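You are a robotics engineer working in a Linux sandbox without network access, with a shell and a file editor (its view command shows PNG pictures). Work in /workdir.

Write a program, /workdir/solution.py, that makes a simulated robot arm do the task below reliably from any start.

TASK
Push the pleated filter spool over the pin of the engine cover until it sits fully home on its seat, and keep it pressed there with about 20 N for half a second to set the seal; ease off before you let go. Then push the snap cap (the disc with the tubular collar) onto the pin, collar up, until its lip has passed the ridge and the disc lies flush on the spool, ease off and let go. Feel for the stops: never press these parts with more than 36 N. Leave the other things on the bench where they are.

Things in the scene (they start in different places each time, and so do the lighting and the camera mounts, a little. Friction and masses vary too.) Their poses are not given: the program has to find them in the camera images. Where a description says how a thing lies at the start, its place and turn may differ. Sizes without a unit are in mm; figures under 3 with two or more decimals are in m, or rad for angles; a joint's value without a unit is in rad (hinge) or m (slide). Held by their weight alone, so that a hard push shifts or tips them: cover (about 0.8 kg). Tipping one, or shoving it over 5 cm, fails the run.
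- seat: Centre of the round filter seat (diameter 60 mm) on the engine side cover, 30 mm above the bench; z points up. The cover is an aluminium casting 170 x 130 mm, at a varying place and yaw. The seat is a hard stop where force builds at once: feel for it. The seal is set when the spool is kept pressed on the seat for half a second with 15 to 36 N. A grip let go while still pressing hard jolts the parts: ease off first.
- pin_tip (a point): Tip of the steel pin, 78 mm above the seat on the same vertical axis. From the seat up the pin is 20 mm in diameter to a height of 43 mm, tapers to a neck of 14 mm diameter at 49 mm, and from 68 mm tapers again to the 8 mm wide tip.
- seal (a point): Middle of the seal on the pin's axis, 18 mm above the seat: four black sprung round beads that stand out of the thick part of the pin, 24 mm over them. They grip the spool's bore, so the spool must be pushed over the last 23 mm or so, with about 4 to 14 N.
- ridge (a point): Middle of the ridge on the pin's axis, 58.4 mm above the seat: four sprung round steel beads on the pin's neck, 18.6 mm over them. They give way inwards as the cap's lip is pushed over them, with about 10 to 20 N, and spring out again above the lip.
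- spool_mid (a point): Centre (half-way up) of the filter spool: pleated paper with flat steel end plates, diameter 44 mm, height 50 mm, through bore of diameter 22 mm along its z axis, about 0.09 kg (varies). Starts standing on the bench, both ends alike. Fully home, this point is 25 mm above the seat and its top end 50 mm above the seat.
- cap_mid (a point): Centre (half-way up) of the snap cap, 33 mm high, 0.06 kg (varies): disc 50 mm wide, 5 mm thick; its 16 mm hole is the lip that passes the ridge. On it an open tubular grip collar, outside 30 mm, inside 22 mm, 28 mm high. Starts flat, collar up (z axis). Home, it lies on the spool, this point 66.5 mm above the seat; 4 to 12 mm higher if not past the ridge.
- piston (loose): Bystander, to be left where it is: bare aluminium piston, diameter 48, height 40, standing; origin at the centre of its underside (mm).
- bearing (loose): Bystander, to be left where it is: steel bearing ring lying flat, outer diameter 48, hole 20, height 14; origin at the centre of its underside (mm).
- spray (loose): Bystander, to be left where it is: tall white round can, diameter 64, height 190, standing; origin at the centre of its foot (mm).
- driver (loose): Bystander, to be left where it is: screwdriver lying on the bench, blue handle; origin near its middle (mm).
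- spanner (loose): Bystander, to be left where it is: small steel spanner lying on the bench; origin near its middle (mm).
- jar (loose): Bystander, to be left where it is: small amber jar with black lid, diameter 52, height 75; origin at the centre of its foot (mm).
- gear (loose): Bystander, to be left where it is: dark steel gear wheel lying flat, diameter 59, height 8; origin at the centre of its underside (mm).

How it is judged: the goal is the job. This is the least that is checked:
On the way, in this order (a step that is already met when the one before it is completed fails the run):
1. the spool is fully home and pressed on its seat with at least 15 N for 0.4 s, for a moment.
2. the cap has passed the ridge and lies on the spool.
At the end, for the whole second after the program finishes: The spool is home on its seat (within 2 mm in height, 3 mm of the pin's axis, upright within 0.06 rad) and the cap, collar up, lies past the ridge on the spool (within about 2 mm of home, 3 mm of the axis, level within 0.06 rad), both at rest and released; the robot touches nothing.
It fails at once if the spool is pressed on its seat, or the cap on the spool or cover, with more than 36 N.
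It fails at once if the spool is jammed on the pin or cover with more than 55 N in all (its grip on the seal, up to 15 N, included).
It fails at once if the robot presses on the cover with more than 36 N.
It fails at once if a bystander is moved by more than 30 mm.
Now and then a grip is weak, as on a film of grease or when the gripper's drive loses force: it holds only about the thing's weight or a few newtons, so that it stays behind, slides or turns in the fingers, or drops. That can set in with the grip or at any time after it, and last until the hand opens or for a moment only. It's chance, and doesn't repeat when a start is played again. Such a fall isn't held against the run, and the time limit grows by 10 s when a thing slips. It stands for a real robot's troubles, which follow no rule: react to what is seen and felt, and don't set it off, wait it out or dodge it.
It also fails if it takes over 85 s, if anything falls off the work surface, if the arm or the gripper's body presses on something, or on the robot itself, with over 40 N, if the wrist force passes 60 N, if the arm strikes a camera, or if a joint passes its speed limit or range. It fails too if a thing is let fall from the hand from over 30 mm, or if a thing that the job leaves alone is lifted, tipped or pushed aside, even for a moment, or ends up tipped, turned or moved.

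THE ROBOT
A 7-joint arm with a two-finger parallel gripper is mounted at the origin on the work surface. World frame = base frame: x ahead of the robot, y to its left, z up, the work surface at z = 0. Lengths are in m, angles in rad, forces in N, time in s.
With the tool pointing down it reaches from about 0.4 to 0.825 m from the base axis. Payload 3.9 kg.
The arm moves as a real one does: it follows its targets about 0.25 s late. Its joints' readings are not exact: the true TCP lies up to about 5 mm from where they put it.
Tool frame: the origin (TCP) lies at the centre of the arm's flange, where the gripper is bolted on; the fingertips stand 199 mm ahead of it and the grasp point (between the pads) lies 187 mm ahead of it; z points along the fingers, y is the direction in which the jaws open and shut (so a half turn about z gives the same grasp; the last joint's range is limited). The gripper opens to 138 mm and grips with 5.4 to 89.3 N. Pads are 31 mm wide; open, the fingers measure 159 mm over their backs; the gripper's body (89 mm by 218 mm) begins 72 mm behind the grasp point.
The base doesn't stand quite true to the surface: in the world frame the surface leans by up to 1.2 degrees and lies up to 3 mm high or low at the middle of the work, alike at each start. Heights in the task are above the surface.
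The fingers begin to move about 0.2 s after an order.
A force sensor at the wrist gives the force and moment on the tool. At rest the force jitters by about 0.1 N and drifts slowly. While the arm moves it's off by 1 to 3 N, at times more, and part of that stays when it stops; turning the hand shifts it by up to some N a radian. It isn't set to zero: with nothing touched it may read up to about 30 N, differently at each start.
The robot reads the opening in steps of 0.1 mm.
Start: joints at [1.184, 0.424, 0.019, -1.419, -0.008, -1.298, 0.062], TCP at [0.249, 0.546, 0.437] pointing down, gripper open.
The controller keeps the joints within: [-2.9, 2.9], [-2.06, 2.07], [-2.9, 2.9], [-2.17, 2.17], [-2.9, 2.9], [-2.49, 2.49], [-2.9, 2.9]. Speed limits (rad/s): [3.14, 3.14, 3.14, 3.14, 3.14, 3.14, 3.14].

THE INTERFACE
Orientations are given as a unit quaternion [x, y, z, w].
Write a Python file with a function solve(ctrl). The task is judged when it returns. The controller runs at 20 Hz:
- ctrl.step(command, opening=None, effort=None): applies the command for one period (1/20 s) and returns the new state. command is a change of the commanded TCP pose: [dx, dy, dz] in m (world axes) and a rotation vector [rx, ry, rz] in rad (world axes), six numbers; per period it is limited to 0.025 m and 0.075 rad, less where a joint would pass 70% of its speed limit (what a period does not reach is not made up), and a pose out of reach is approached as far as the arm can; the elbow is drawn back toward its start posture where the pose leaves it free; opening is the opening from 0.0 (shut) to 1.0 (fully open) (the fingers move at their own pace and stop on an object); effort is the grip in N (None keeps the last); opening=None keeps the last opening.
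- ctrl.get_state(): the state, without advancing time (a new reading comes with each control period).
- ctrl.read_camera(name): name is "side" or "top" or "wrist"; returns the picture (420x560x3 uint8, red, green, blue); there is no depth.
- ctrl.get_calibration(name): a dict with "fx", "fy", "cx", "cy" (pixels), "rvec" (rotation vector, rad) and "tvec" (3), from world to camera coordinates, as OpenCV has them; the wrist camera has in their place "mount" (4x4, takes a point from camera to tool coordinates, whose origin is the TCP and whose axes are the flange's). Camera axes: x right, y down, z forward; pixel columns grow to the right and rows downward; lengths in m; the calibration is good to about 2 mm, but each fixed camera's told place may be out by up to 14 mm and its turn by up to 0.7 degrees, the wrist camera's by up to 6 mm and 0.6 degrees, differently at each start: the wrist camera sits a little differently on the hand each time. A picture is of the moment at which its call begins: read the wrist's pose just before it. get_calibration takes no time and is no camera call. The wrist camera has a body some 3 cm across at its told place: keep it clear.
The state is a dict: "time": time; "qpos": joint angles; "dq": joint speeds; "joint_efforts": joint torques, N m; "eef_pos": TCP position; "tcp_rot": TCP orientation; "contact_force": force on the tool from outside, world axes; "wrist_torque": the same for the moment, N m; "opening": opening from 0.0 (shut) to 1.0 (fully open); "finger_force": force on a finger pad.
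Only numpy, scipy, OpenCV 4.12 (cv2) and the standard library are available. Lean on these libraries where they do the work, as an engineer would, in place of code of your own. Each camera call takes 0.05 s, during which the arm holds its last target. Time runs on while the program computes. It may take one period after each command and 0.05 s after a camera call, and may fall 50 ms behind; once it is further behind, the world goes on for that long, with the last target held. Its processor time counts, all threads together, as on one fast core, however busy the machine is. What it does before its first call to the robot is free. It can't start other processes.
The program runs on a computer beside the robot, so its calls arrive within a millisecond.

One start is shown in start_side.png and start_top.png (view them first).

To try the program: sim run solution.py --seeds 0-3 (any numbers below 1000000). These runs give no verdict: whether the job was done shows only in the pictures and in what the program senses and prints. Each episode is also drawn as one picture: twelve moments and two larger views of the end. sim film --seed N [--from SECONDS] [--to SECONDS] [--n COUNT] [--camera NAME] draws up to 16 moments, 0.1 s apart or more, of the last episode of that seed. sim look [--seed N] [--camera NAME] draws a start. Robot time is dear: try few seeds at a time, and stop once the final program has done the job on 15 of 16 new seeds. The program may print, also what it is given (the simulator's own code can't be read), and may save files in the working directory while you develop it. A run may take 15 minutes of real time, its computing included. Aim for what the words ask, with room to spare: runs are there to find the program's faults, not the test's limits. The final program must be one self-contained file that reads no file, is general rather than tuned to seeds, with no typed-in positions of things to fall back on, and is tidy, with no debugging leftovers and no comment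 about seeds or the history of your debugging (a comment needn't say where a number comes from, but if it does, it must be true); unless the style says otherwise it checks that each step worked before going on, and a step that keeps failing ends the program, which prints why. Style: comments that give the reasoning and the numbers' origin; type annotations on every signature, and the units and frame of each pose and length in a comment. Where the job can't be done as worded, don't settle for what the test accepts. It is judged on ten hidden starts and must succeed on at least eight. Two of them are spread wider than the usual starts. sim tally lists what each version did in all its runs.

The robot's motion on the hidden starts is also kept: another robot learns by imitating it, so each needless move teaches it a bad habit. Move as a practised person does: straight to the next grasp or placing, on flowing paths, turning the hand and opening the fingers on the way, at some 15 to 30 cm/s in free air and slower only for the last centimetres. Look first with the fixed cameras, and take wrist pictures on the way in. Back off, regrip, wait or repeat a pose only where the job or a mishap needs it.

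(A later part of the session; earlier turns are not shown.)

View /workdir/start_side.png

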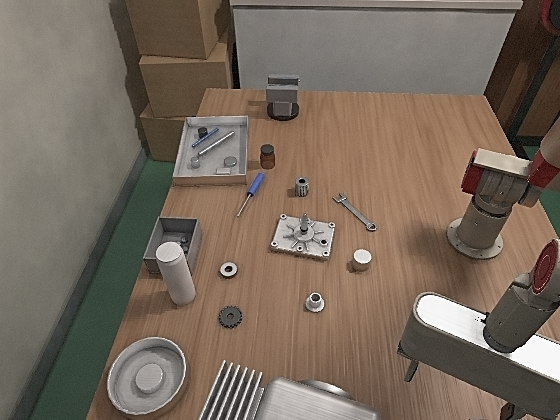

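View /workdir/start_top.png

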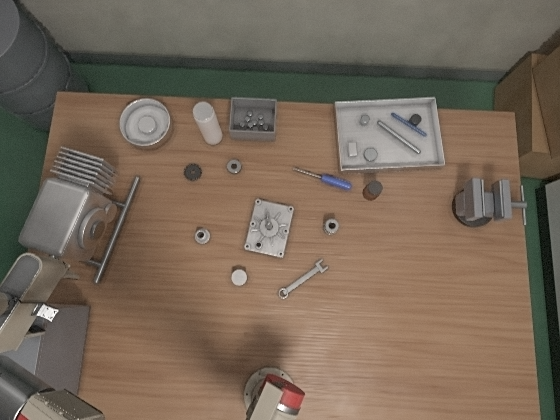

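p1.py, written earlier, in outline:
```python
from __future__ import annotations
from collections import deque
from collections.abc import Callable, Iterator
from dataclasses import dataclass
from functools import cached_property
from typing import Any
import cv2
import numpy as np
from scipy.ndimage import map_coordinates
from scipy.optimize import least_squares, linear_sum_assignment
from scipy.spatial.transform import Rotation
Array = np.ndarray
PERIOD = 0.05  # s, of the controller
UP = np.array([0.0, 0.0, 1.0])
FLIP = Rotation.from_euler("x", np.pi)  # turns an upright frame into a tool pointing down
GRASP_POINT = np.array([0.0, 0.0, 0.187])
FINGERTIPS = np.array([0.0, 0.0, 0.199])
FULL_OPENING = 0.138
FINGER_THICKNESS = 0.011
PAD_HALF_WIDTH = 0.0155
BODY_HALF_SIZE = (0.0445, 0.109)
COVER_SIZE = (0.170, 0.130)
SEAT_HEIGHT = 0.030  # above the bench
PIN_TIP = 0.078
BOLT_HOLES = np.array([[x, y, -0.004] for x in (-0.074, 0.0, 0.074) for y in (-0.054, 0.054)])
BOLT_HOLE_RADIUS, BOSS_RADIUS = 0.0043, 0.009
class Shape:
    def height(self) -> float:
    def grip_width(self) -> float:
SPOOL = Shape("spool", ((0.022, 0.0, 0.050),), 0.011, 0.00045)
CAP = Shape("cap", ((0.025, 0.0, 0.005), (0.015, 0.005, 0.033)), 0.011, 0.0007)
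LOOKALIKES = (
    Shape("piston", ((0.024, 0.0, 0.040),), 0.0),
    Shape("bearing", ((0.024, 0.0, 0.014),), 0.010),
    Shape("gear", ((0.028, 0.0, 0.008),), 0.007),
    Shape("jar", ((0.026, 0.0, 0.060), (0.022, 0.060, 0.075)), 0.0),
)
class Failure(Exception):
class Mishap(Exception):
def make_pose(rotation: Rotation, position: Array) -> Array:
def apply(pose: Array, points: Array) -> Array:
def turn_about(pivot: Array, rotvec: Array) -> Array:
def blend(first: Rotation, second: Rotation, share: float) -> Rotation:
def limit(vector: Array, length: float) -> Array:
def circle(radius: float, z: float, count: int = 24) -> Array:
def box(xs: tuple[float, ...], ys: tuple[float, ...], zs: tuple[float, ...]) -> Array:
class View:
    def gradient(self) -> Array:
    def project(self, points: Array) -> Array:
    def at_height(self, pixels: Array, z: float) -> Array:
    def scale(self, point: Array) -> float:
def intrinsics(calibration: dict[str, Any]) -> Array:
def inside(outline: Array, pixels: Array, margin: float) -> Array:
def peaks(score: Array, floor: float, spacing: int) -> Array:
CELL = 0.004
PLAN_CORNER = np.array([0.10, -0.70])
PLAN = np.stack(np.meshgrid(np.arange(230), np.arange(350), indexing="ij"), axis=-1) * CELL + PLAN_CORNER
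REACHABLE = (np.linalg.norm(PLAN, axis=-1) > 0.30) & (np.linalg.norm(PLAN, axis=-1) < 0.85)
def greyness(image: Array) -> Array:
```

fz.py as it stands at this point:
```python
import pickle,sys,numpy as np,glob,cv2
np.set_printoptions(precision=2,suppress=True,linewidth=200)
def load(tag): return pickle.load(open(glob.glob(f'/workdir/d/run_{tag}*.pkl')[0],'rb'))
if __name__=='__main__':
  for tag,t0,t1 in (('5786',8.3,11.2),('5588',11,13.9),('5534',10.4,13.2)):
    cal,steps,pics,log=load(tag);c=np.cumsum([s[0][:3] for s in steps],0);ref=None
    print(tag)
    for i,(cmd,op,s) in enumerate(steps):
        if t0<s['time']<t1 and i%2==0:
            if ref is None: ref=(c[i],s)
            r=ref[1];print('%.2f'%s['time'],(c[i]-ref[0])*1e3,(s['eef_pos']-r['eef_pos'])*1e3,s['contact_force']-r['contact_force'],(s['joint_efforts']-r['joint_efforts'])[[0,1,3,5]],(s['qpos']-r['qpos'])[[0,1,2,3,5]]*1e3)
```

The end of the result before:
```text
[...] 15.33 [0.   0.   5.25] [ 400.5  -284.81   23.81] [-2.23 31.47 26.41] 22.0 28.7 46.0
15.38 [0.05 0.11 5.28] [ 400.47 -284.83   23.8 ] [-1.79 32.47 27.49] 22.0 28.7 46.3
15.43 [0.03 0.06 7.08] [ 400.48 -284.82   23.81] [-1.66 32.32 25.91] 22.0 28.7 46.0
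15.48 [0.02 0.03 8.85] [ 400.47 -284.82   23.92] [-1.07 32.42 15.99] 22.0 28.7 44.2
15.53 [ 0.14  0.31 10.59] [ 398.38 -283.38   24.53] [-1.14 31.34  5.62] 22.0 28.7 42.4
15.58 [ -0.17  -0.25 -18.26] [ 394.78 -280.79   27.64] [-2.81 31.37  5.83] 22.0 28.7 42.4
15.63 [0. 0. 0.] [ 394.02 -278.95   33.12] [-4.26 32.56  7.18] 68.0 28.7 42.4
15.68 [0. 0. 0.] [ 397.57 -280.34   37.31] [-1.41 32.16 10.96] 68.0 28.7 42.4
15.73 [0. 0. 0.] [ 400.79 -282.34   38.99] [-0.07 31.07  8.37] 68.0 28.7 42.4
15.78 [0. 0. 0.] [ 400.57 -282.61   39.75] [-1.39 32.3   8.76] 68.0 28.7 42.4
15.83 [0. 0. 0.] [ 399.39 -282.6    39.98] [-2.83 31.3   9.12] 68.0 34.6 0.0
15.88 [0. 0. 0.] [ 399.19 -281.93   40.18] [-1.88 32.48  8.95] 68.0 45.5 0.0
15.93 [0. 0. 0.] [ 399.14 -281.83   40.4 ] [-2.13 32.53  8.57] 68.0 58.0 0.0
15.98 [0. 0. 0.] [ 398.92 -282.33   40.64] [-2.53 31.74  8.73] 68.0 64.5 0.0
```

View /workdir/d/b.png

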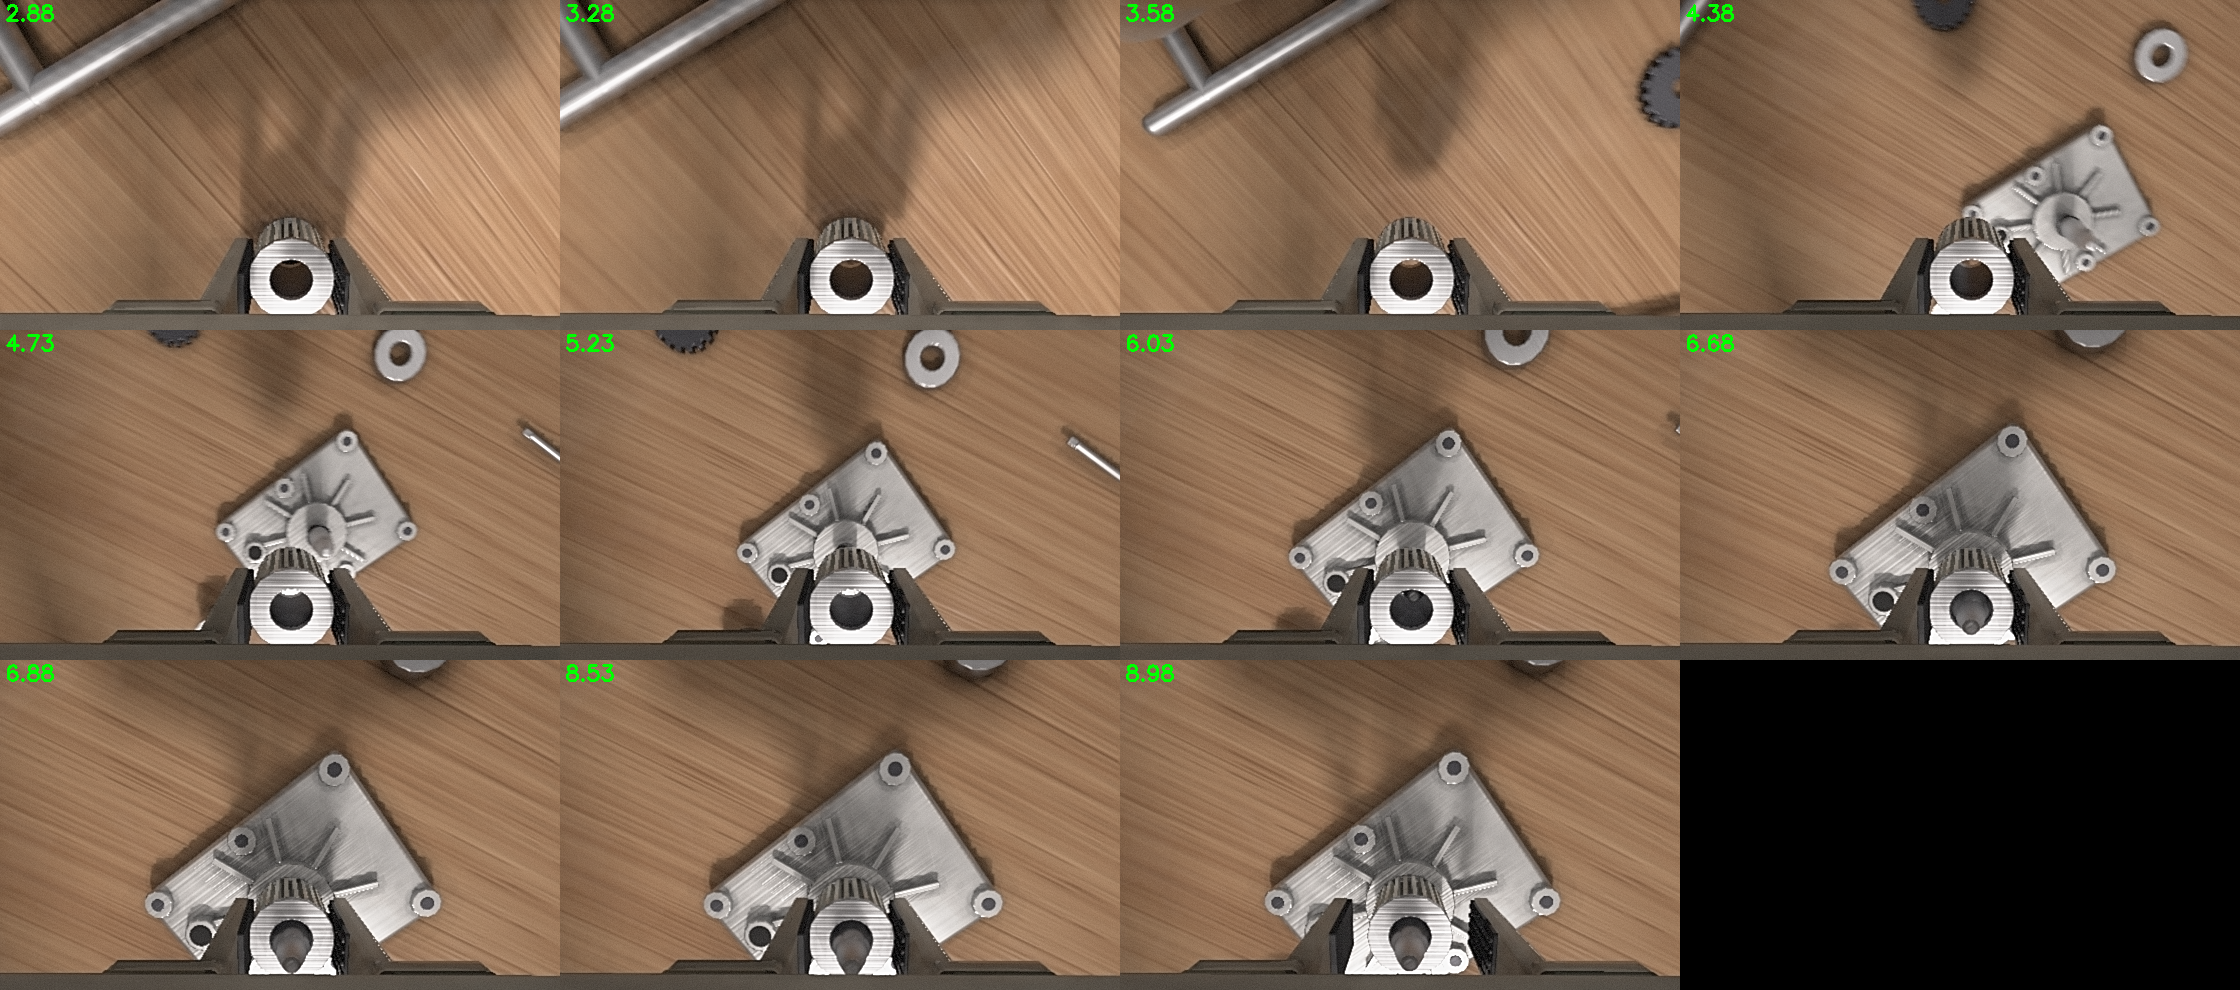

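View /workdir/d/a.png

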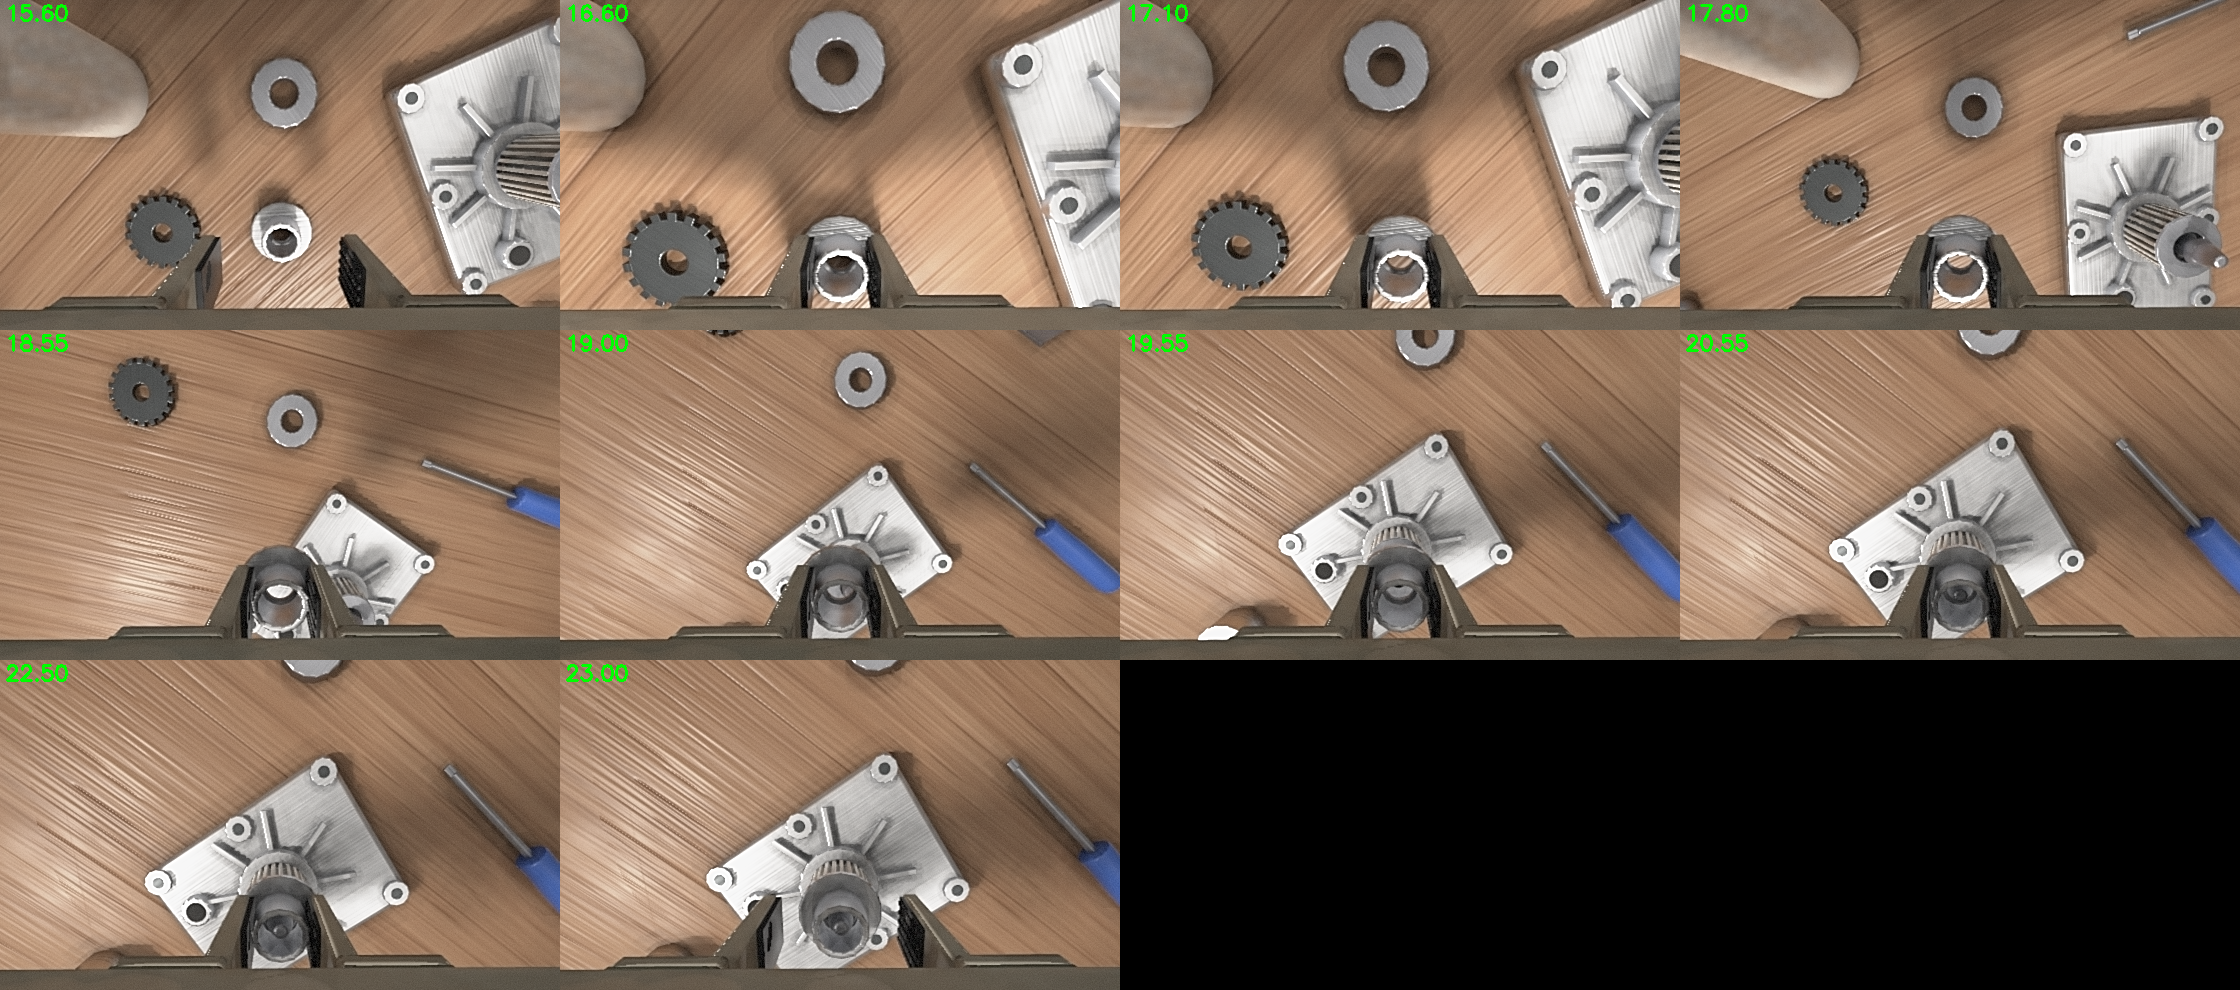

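```bash
cd /workdir; cat > t7.py <<'E'
from p1 import *
from fz import load
import glob,pickle
np.set_printoptions(precision=3,suppress=True,linewidth=200)
R=[]
for f in sorted(glob.glob('d/run_*')):
    cal,steps,pics,log=pickle.load(open(f,'rb'))
    hs=[a for a in log if a[0]=='hover']
    if not hs: continue
    V=[View(p[2],intrinsics(cal[p[0]]),np.linalg.inv(make_pose(Rotation.from_rotvec(cal[p[0]]['rvec']),cal[p[0]]['tvec']))) for p in pics[:2]]
    c=Survey(*V).find_cover();c[:3,3]=hs[0][3]/1e3
    e=Eye(cal['wrist'],c);e.calibrate(e.view(pics[2][2],np.eye(4),.138))
    T=np.array([s[2]['time'] for s in steps]);Pp=np.array([s[2]['eef_pos'] for s in steps]);Rr=Rotation.from_quat([s[2]['tcp_rot'] for s in steps])
    obs=[]
    for n,s,im in pics[3:]:
        if s['time']>hs[0][1]+1.0: break
        tool=make_pose(Rotation.from_quat(s['tcp_rot']),s['eef_pos'])
        i,p=find_bolt_holes(e.view(im,tool,s['opening']*.138),c,.02)
        k=np.argmin(abs(T-s['time']));dt=T[k+1]-T[k-1]
        if len(i): obs.append((tool,i,p,(Pp[k+1]-Pp[k-1])/dt,(Rr[k+1]*Rr[k-1].inv()).as_rotvec()/dt))
    R.append((f[6:10],e,c,obs))
def res(g,x,e,obs):
    C=make_pose(Rotation.from_rotvec([*x[4:6],0])*Rotation.from_rotvec(UP*x[3]),x[:3]);out=[]
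    K=e.matrix
    for tool,i,p,v,w in obs:
        t=tool.copy();t[:3,3]+=v*g[0];t[:3,:3]=Rotation.from_rotvec(w*g[0]).as_matrix()@t[:3,:3]
        q=View(None,K,t@turn_about(FINGERTIPS,x[6:9])@e.base_mount).project(apply(C,BOLT_HOLES[i]*[1+g[2],1+g[3],1]))
        u=(q-K[:2,2])/K[0,0];q=K[:2,2]+K[0,0]*u*(1+g[1]*(u**2).sum(1,keepdims=True))
        out.append((q-p)/.3)
    return out
X0=np.concatenate([np.r_[c[:3,3],np.arctan2(c[1,0],c[0,0]),np.zeros(5)] for _,e,c,o in R])
def F(z,m):
    g=z[:4]*m;X=z[4:].reshape(-1,9)
    return np.concatenate([np.r_[np.concatenate(res(g,x,r[1],r[3])).ravel(),x[4:]/np.radians([1,1,.5,.5,.3])] for x,r in zip(X,R)]+[z[:4]])
for m in ([0,0,0,0],[1,0,0,0],[1,1,0,0],[1,1,1,1]):
    f=least_squares(F,np.r_[np.zeros(4),X0],args=(np.array(m),),loss='soft_l1',x_scale='jac',max_nfev=25);print(m,f.cost,f.x[:4]*m)
X=f.x[4:].reshape(-1,9)
for x,r in zip(X,R):
    print(r[0],x[:3]*1e3,np.degrees(x[4:]),' '.join('%d:%.2f/%.2f'%(len(o),np.linalg.norm(ob[3]),abs(o).max()*.3) for o,ob in zip(res(f.x[:4],x,r[1],r[3]),r[3])))
E
python3 t7.py
```

```text
[0, 0, 0, 0] 65.58131865996631 [0. 0. 0. 0.]
[1, 0, 0, 0] 65.55597294376163 [-0.  0. -0. -0.]
[1, 1, 0, 0] 65.38634994132434 [-0.    -0.001  0.     0.   ]
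[1, 1, 1, 1] 64.26569396529675 [-0.    -0.001  0.001  0.   ]
5491 [533.236  67.75   25.908] [-1.365 -0.345 -0.583 -0.094 -0.224] 6:0.26/0.27 4:0.27/0.25 3:0.28/0.22 6:0.23/0.26 4:0.16/0.11 4:0.07/0.19 4:0.06/0.13
5534 [549.304  54.6    26.137] [-1.236 -0.078 -0.392  0.099 -0.193] 5:0.26/0.27 4:0.26/0.19 4:0.27/0.32 5:0.24/0.16 5:0.17/0.20 4:0.06/0.14 4:0.06/0.17
5560 [499.149 104.215  24.338] [ 0.599 -0.004  1.959  0.324 -0.164] 4:0.23/0.57 4:0.15/0.48 4:0.07/0.66 4:0.06/0.22
5588 [574.523 112.244  25.1  ] [-1.091 -0.05  -0.279 -0.044 -0.184] 5:0.26/0.19 5:0.27/0.14 3:0.34/0.26 5:0.24/0.19 4:0.18/0.17 3:0.07/0.19
5598 [635.925 116.235  25.423] [-1.219 -0.168 -0.133 -0.073  0.015] 3:0.26/0.11 5:0.24/0.27 5:0.17/0.15 3:0.06/0.21 3:0.06/0.16
5633 [547.946 -28.034  27.991] [-1.25  -0.215 -0.279  0.17  -0.057] 6:0.25/0.17 6:0.27/0.16 5:0.29/0.11 4:0.25/0.17 3:0.24/0.14 4:0.16/0.15 3:0.08/0.12 3:0.06/0.20
5644 [539.728 127.272  24.722] [-1.248 -0.048 -0.083  0.371  0.012] 3:0.25/0.18 3:0.27/0.30 5:0.24/0.13 4:0.18/0.18 3:0.06/0.14 4:0.06/0.26
5645 [424.715 -88.289  29.163] [-1.257 -0.115 -0.6    0.224 -0.133] 4:0.16/0.16 3:0.07/0.10 3:0.06/0.07
5710 [637.358 -38.609  28.195] [-0.743 -0.125  0.53   0.153 -0.05 ] 4:0.14/0.15 4:0.06/0.16 4:0.06/0.10
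5729 [611.431  83.192  25.831] [-1.087 -0.428 -0.448  0.276 -0.056] 3:0.15/0.12 4:0.08/0.06 3:0.06/0.08
5780 [526.487  -0.172  27.532] [-1.325 -0.343  0.017 -0.219 -0.005] 4:0.27/0.14 4:0.16/0.07 4:0.06/0.11 4:0.06/0.15
5786 [569.822  41.338  26.957] [-0.615 -0.567  0.403  0.262 -0.135] 4:0.23/0.14 4:0.14/0.13 5:0.06/0.34 4:0.06/0.24
5857 [625.816  58.43   26.617] [-1.1   -0.283  0.099 -0.654 -0.111] 3:0.26/0.75 5:0.27/0.57 5:0.14/0.12 4:0.07/0.46 4:0.06/0.50
```

```bash
cd /workdir; cat > t8.py <<'E'
from p1 import *
from fz import load
import sys
np.set_printoptions(precision=2,suppress=True,linewidth=200)
for tag in sys.argv[1:]:
  cal,steps,pics,log=load(tag);print(tag)
  h=[a for a in log if a[0]=='hover'][0]
  V=[View(p[2],intrinsics(cal[p[0]]),np.linalg.inv(make_pose(Rotation.from_rotvec(cal[p[0]]['rvec']),cal[p[0]]['tvec']))) for p in pics[:2]]
  c=Survey(*V).find_cover();c[:3,3]=h[3]/1e3
  e=Eye(cal['wrist'],c);e.calibrate(e.view(pics[2][2],np.eye(4),.138));print((e.base_mount-cal['wrist']['mount'])[:3,3]*1e3)
  for n,s,im in pics[3:16]:
    v=e.view(im,make_pose(Rotation.from_quat(s['tcp_rot']),s['eef_pos']),s['opening']*.138)
    i,p=find_bolt_holes(v,c,.02)
    if len(i)<3: continue
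    P=lambda x:make_pose(Rotation.from_rotvec([*x[4:6],0])*Rotation.from_rotvec(UP*x[3]),x[:3])
    f=least_squares(lambda x:np.r_[(v.project(apply(P(x),BOLT_HOLES[i]))-p).ravel()/.15,(x[4:]-[-.02,-.003])/.01],np.r_[c[:3,3],np.arctan2(c[1,0],c[0,0]),0,0])
    print('%.2f'%s['time'],i,f.x[:3]*1e3,np.degrees(f.x[3:]),'%.2f'%(abs(f.fun[:-2]).max()*.15),s['eef_pos']*1e3,Rotation.from_quat(s['tcp_rot']).as_euler('ZYX',degrees=True),s['qpos'])
E
python3 t8.py 5560 5857 5786
```

```text
5560
[ 6.33 -2.85 -0.51]
4.38 [2 3 4 5] [500.89  98.53  26.05] [-26.74  -1.41  -0.38] 0.08 [458.83 191.52 370.9 ] [ 30.85  -0.33 179.53] [ 0.63  0.32 -0.21 -1.77  0.07 -1.05 -0.14]
4.73 [1 3 4 5] [500.87  99.31  24.8 ] [-26.6   -1.63  -0.5 ] 0.12 [479.42 126.91 367.17] [ 26.58  -0.04 179.31] [ 0.51  0.33 -0.23 -1.77  0.07 -1.05 -0.21]
5.23 [1 3 4 5] [499.89 100.72  24.49] [-26.53  -1.54  -0.3 ] 0.04 [499.18 105.55 335.65] [ 26.01  -0.81 178.96] [ 0.44  0.38 -0.22 -1.78  0.08 -0.97 -0.26]
6.03 [1 3 4 5] [500.03 101.82  24.69] [-26.55  -1.57  -0.26] 0.04 [498.07 103.7  296.88] [  26.05   -0.25 -179.82] [ 0.39  0.42 -0.17 -1.83  0.09 -0.89 -0.27]
6.68 [1 3 4 5] [497.71 103.48  24.62] [-26.54  -1.59  -0.36] 0.07 [498.22 103.48 261.83] [  26.05   -0.16 -179.76] [ 0.37  0.47 -0.14 -1.87  0.09 -0.81 -0.27]
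5857
[ 1.62 -2.9   2.78]
2.27 [0 1 3] [626.76  58.51  26.59] [-24.83  -0.89  -0.39] 0.02 [425.07 215.17 341.37] [ 40.16  -0.72 179.74] [ 0.72  0.32 -0.23 -1.86  0.08 -0.96 -0.24]
4.83 [1 2 3 4 5] [627.69  58.37  27.5 ] [-24.86  -0.96  -0.43] 0.05 [544.18 122.52 361.83] [ 23.21  -0.16 179.67] [ 0.44  0.45 -0.23 -1.61  0.1  -1.09 -0.22]
5.17 [1 2 3 4 5] [627.49  58.56  27.12] [-24.77  -0.91  -0.56] 0.09 [599.17  80.31 365.21] [ 16.77  -0.26 179.31] [ 0.33  0.53 -0.22 -1.48  0.11 -1.14 -0.19]
5.72 [1 3 4 5] [626.81  58.64  26.49] [-24.75  -1.03  -0.35] 0.10 [626.69  63.21 338.06] [ 15.4   -1.02 179.15] [ 0.27  0.58 -0.18 -1.45  0.1  -1.1  -0.19]
6.47 [1 3 4 5] [626.73  58.54  26.39] [-24.79  -0.81  -0.59] 0.09 [624.44  61.49 298.74] [ 15.27  -0.03 179.45] [ 0.24  0.61 -0.13 -1.5   0.08 -1.03 -0.18]
7.12 [1 3 4 5] [626.64  58.45  26.59] [-24.78  -0.88  -0.71] 0.13 [625.34  60.96 265.22] [ 15.29  -0.18 179.37] [ 0.22  0.64 -0.1  -1.53  0.06 -0.96 -0.17]
5786
[ 6.06 -1.91  0.26]
4.83 [2 3 4 5] [569.4   39.99  27.38] [-5.12 -1.31 -0.4 ] 0.05 [545.08 143.7  361.05] [ 21.33   0.1  179.54] [ 0.44  0.45 -0.18 -1.61  0.08 -1.1  -0.12]
5.17 [2 3 4 5] [569.39  40.12  26.94] [-5.09 -1.24 -0.38] 0.04 [560.75  78.05 366.55] [ 15.43  -0.17 179.35] [ 0.34  0.45 -0.2  -1.59  0.08 -1.11 -0.15]
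5.67 [1 2 3 4 5] [569.59  40.7   27.06] [-5.02 -1.27 -0.15] 0.06 [567.14  45.31 338.84] [ 13.75  -0.35 178.99] [ 0.27  0.48 -0.19 -1.62  0.08 -1.04 -0.17]
6.38 [1 3 4 5] [569.66  40.72  27.05] [-5.03 -1.41 -0.15] 0.08 [567.49  44.83 298.84] [ 13.87  -0.53 179.2 ] [ 0.24  0.51 -0.15 -1.67  0.07 -0.95 -0.17]
7.03 [3 4 5] [569.63  40.63  26.91] [-4.99 -1.18 -0.14] 0.01 [567.63  44.05 264.24] [ 13.85  -0.49 179.15] [ 0.22  0.55 -0.12 -1.71  0.07 -0.87 -0.16]
```

```bash
cd /workdir; cat > t9.py <<'E'
from p1 import *
from fz import load
import sys,glob,pickle
np.set_printoptions(precision=2,suppress=True,linewidth=200)
for f in sorted(glob.glob('d/run_*')):
  cal,steps,pics,log=pickle.load(open(f,'rb'))
  hs=[a for a in log if a[0]=='hover'];homes=[a for a in log if a[0]=='home']
  if not homes: continue
  V=[View(p[2],intrinsics(cal[p[0]]),np.linalg.inv(make_pose(Rotation.from_rotvec(cal[p[0]]['rvec']),cal[p[0]]['tvec']))) for p in pics[:2]]
  c=Survey(*V).find_cover();c[:3,3]=hs[0][3]/1e3
  e=Eye(cal['wrist'],c);e.calibrate(e.view(pics[2][2],np.eye(4),.138));print(f[6:10],(e.base_mount-cal['wrist']['mount'])[:3,3]*1e3,end=' ')
  for name,sh in (('spool',SPOOL),('cap',CAP)):
    H=[a for a in homes if a[2]==name]
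    if not H: continue
    h=H[0];g=[a for a in log if a[0]=='grip' and a[1]<h[1]][-1]
    n,s,im=[p for p in pics if p[1]['time']>=h[1]-.01][0]
    v=e.view(im,make_pose(Rotation.from_quat(s['tcp_rot']),s['eef_pos']),s['opening']*.138)
    i,p=find_bolt_holes(v,c,.02)
    if len(i)<3: print('| none',end='');continue
    P=lambda x:make_pose(Rotation.from_rotvec([*x[4:6],0])*Rotation.from_rotvec(UP*x[3]),x[:3])
    r=least_squares(lambda x:np.r_[(v.project(apply(P(x),BOLT_HOLES[i]))-p).ravel()/.15,(x[4:]-[-.02,-.003])/.01],np.r_[c[:3,3],np.arctan2(c[1,0],c[0,0]),0,0])
    seat=apply(np.linalg.inv(v.tool)@P(r.x),UP*(0 if sh is SPOOL else .05))
    n,s,im=[p for p in pics if p[1]['time']>=g[1]-.01][0]
    d,sup=fit_part(e.view(im,np.eye(4),s['opening']*.138),sh,make_pose(FLIP,g[5]/1e3),.008,.004,.01)
    print('|',name,'held',g[5],'home in tool',seat*1e3,'drawn',d[:3,3]*1e3,'miss %.1f'%h[3],'z %.1f'%(r.x[2]*1e3),end=' ')
  print()
E
python3 t9.py
```

```text
5491 [ 5.07  4.13 -1.65] | spool held [  0.8    0.   221.29] home in tool [  1.75  -0.3  220.91] drawn [  1.19  -0.35 219.73] miss -2.1 z 25.7 | cap held [ -0.54   0.   207.18] home in tool [  0.83  -0.4  208.43] drawn [  0.28  -0.2  207.41] miss 6.3 z 25.7 
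5534 [ 1.6  -0.08  3.93] | spool held [ -2.2    0.   223.52] home in tool [ -3.71  -0.39 227.2 ] drawn [ -4.01   0.08 224.45] miss 3.5 z 26.1 | cap held [ -0.2    0.   209.07] home in tool [  0.13  -0.47 208.08] drawn [  0.29  -0.33 207.88] miss -3.1 z 26.2 
5560 [ 6.33 -2.85 -0.51] | spool held [ -0.62   0.   222.51] home in tool [ -0.52   0.7  227.53] drawn [ -1.79  -0.3  225.38] miss 5.6 z 25.1 
5588 [4.26 4.18 2.15] | spool held [  0.15   0.   220.24] home in tool [  0.68   0.03 218.13] drawn [  0.55  -0.44 217.27] miss -2.3 z 25.4 | cap held [  0.25   0.   208.47] home in tool [  1.06  -0.1  208.19] drawn [  1.09  -0.28 207.95] miss 1.9 z 25.3 
5598 [-2.57 -2.18 -1.11] | spool held [ -0.08   0.   221.03] home in tool [  0.07  -0.64 220.23] drawn [  0.41  -0.8  216.46] miss -0.8 z 25.6 | cap held [ -0.58   0.   209.61] home in tool [ -0.43  -0.01 210.15] drawn [ -0.29  -0.67 207.11] miss 0.9 z 25.3 
5633 [ 0.52  0.16 -3.19] | spool held [  0.12   0.   219.96] home in tool [  0.13  -0.78 220.92] drawn [  0.43  -0.56 219.05] miss 0.6 z 27.9 | cap held [ -0.49   0.   209.78] home in tool [ -0.44  -0.38 211.48] drawn [  0.28  -0.5  207.84] miss 1.2 z 27.9 
5644 [2.09 1.46 2.87] | spool held [  0.28   0.   219.67] home in tool [  0.54  -0.35 220.19] drawn [ -0.02  -0.87 218.05] miss 0.2 z 24.7 | cap held [ -0.44   0.   209.44] home in tool [ -0.53  -0.81 208.69] drawn [ -0.31  -0.18 207.95] miss -0.8 z 24.8 
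5645 [0.06 0.25 5.25] | spool held [ -0.74   0.   222.14] home in tool [ -0.2   -0.35 222.43] drawn [ -0.86  -0.13 221.47] miss 0.0 z 29.0 | cap held [  0.76   0.   207.56] home in tool [ -0.18  -0.34 207.97] drawn [  0.85  -0.2  205.54] miss 0.5 z 28.9 
5710 [3.31 0.84 2.66] | spool held [ -0.75   0.   222.54] home in tool [ -0.34  -0.1  223.17] drawn [ -0.63  -0.3  221.95] miss 0.7 z 28.4 | cap held [  0.1   0.  208.4] home in tool [  0.52  -0.45 209.31] drawn [  0.65  -0.63 207.83] miss 0.4 z 28.3 
5729 [ 2.28 -1.64  5.75] | spool held [ -0.6    0.   222.15] home in tool [ -0.65  -0.33 221.88] drawn [ -0.65  -0.01 220.78] miss -0.3 z 25.8 | cap held [ -0.34   0.   209.12] home in tool [  0.57  -0.8  209.5 ] drawn [ -0.07  -0.28 208.38] miss 0.4 z 25.9 
5780 [ 1.78 -3.84  3.89] | spool held [ -0.82   0.   222.42] home in tool [ -0.24  -0.5  220.87] drawn [ -0.98  -0.58 219.63] miss -1.7 z 27.6 | cap held [  1.19   0.   207.67] home in tool [  2.48  -0.36 207.99] drawn [  2.39  -0.81 205.02] miss 1.2 z 27.5 
5786 [ 6.06 -1.91  0.26] | spool held [ -1.57   0.   224.07] home in tool [ -2.12  -0.13 225.64] drawn [ -2.54  -0.58 224.37] miss 1.6 z 27.1 | cap held [ -0.16   0.   209.51] home in tool [ -0.6   -0.64 209.11] drawn [ -0.44  -0.77 206.08] miss -1.8 z 26.9 
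5857 [ 1.62 -2.9   2.78] | spool held [ -0.76   0.   222.42] home in tool [  0.57   0.41 220.68] drawn [ -0.77   0.16 219.5 ] miss -1.6 z 26.7 | cap held [ -0.48   0.   209.32] home in tool [  2.26  -0.54 208.64] drawn [  1.62  -0.84 205.17] miss 0.5 z 27.1
```

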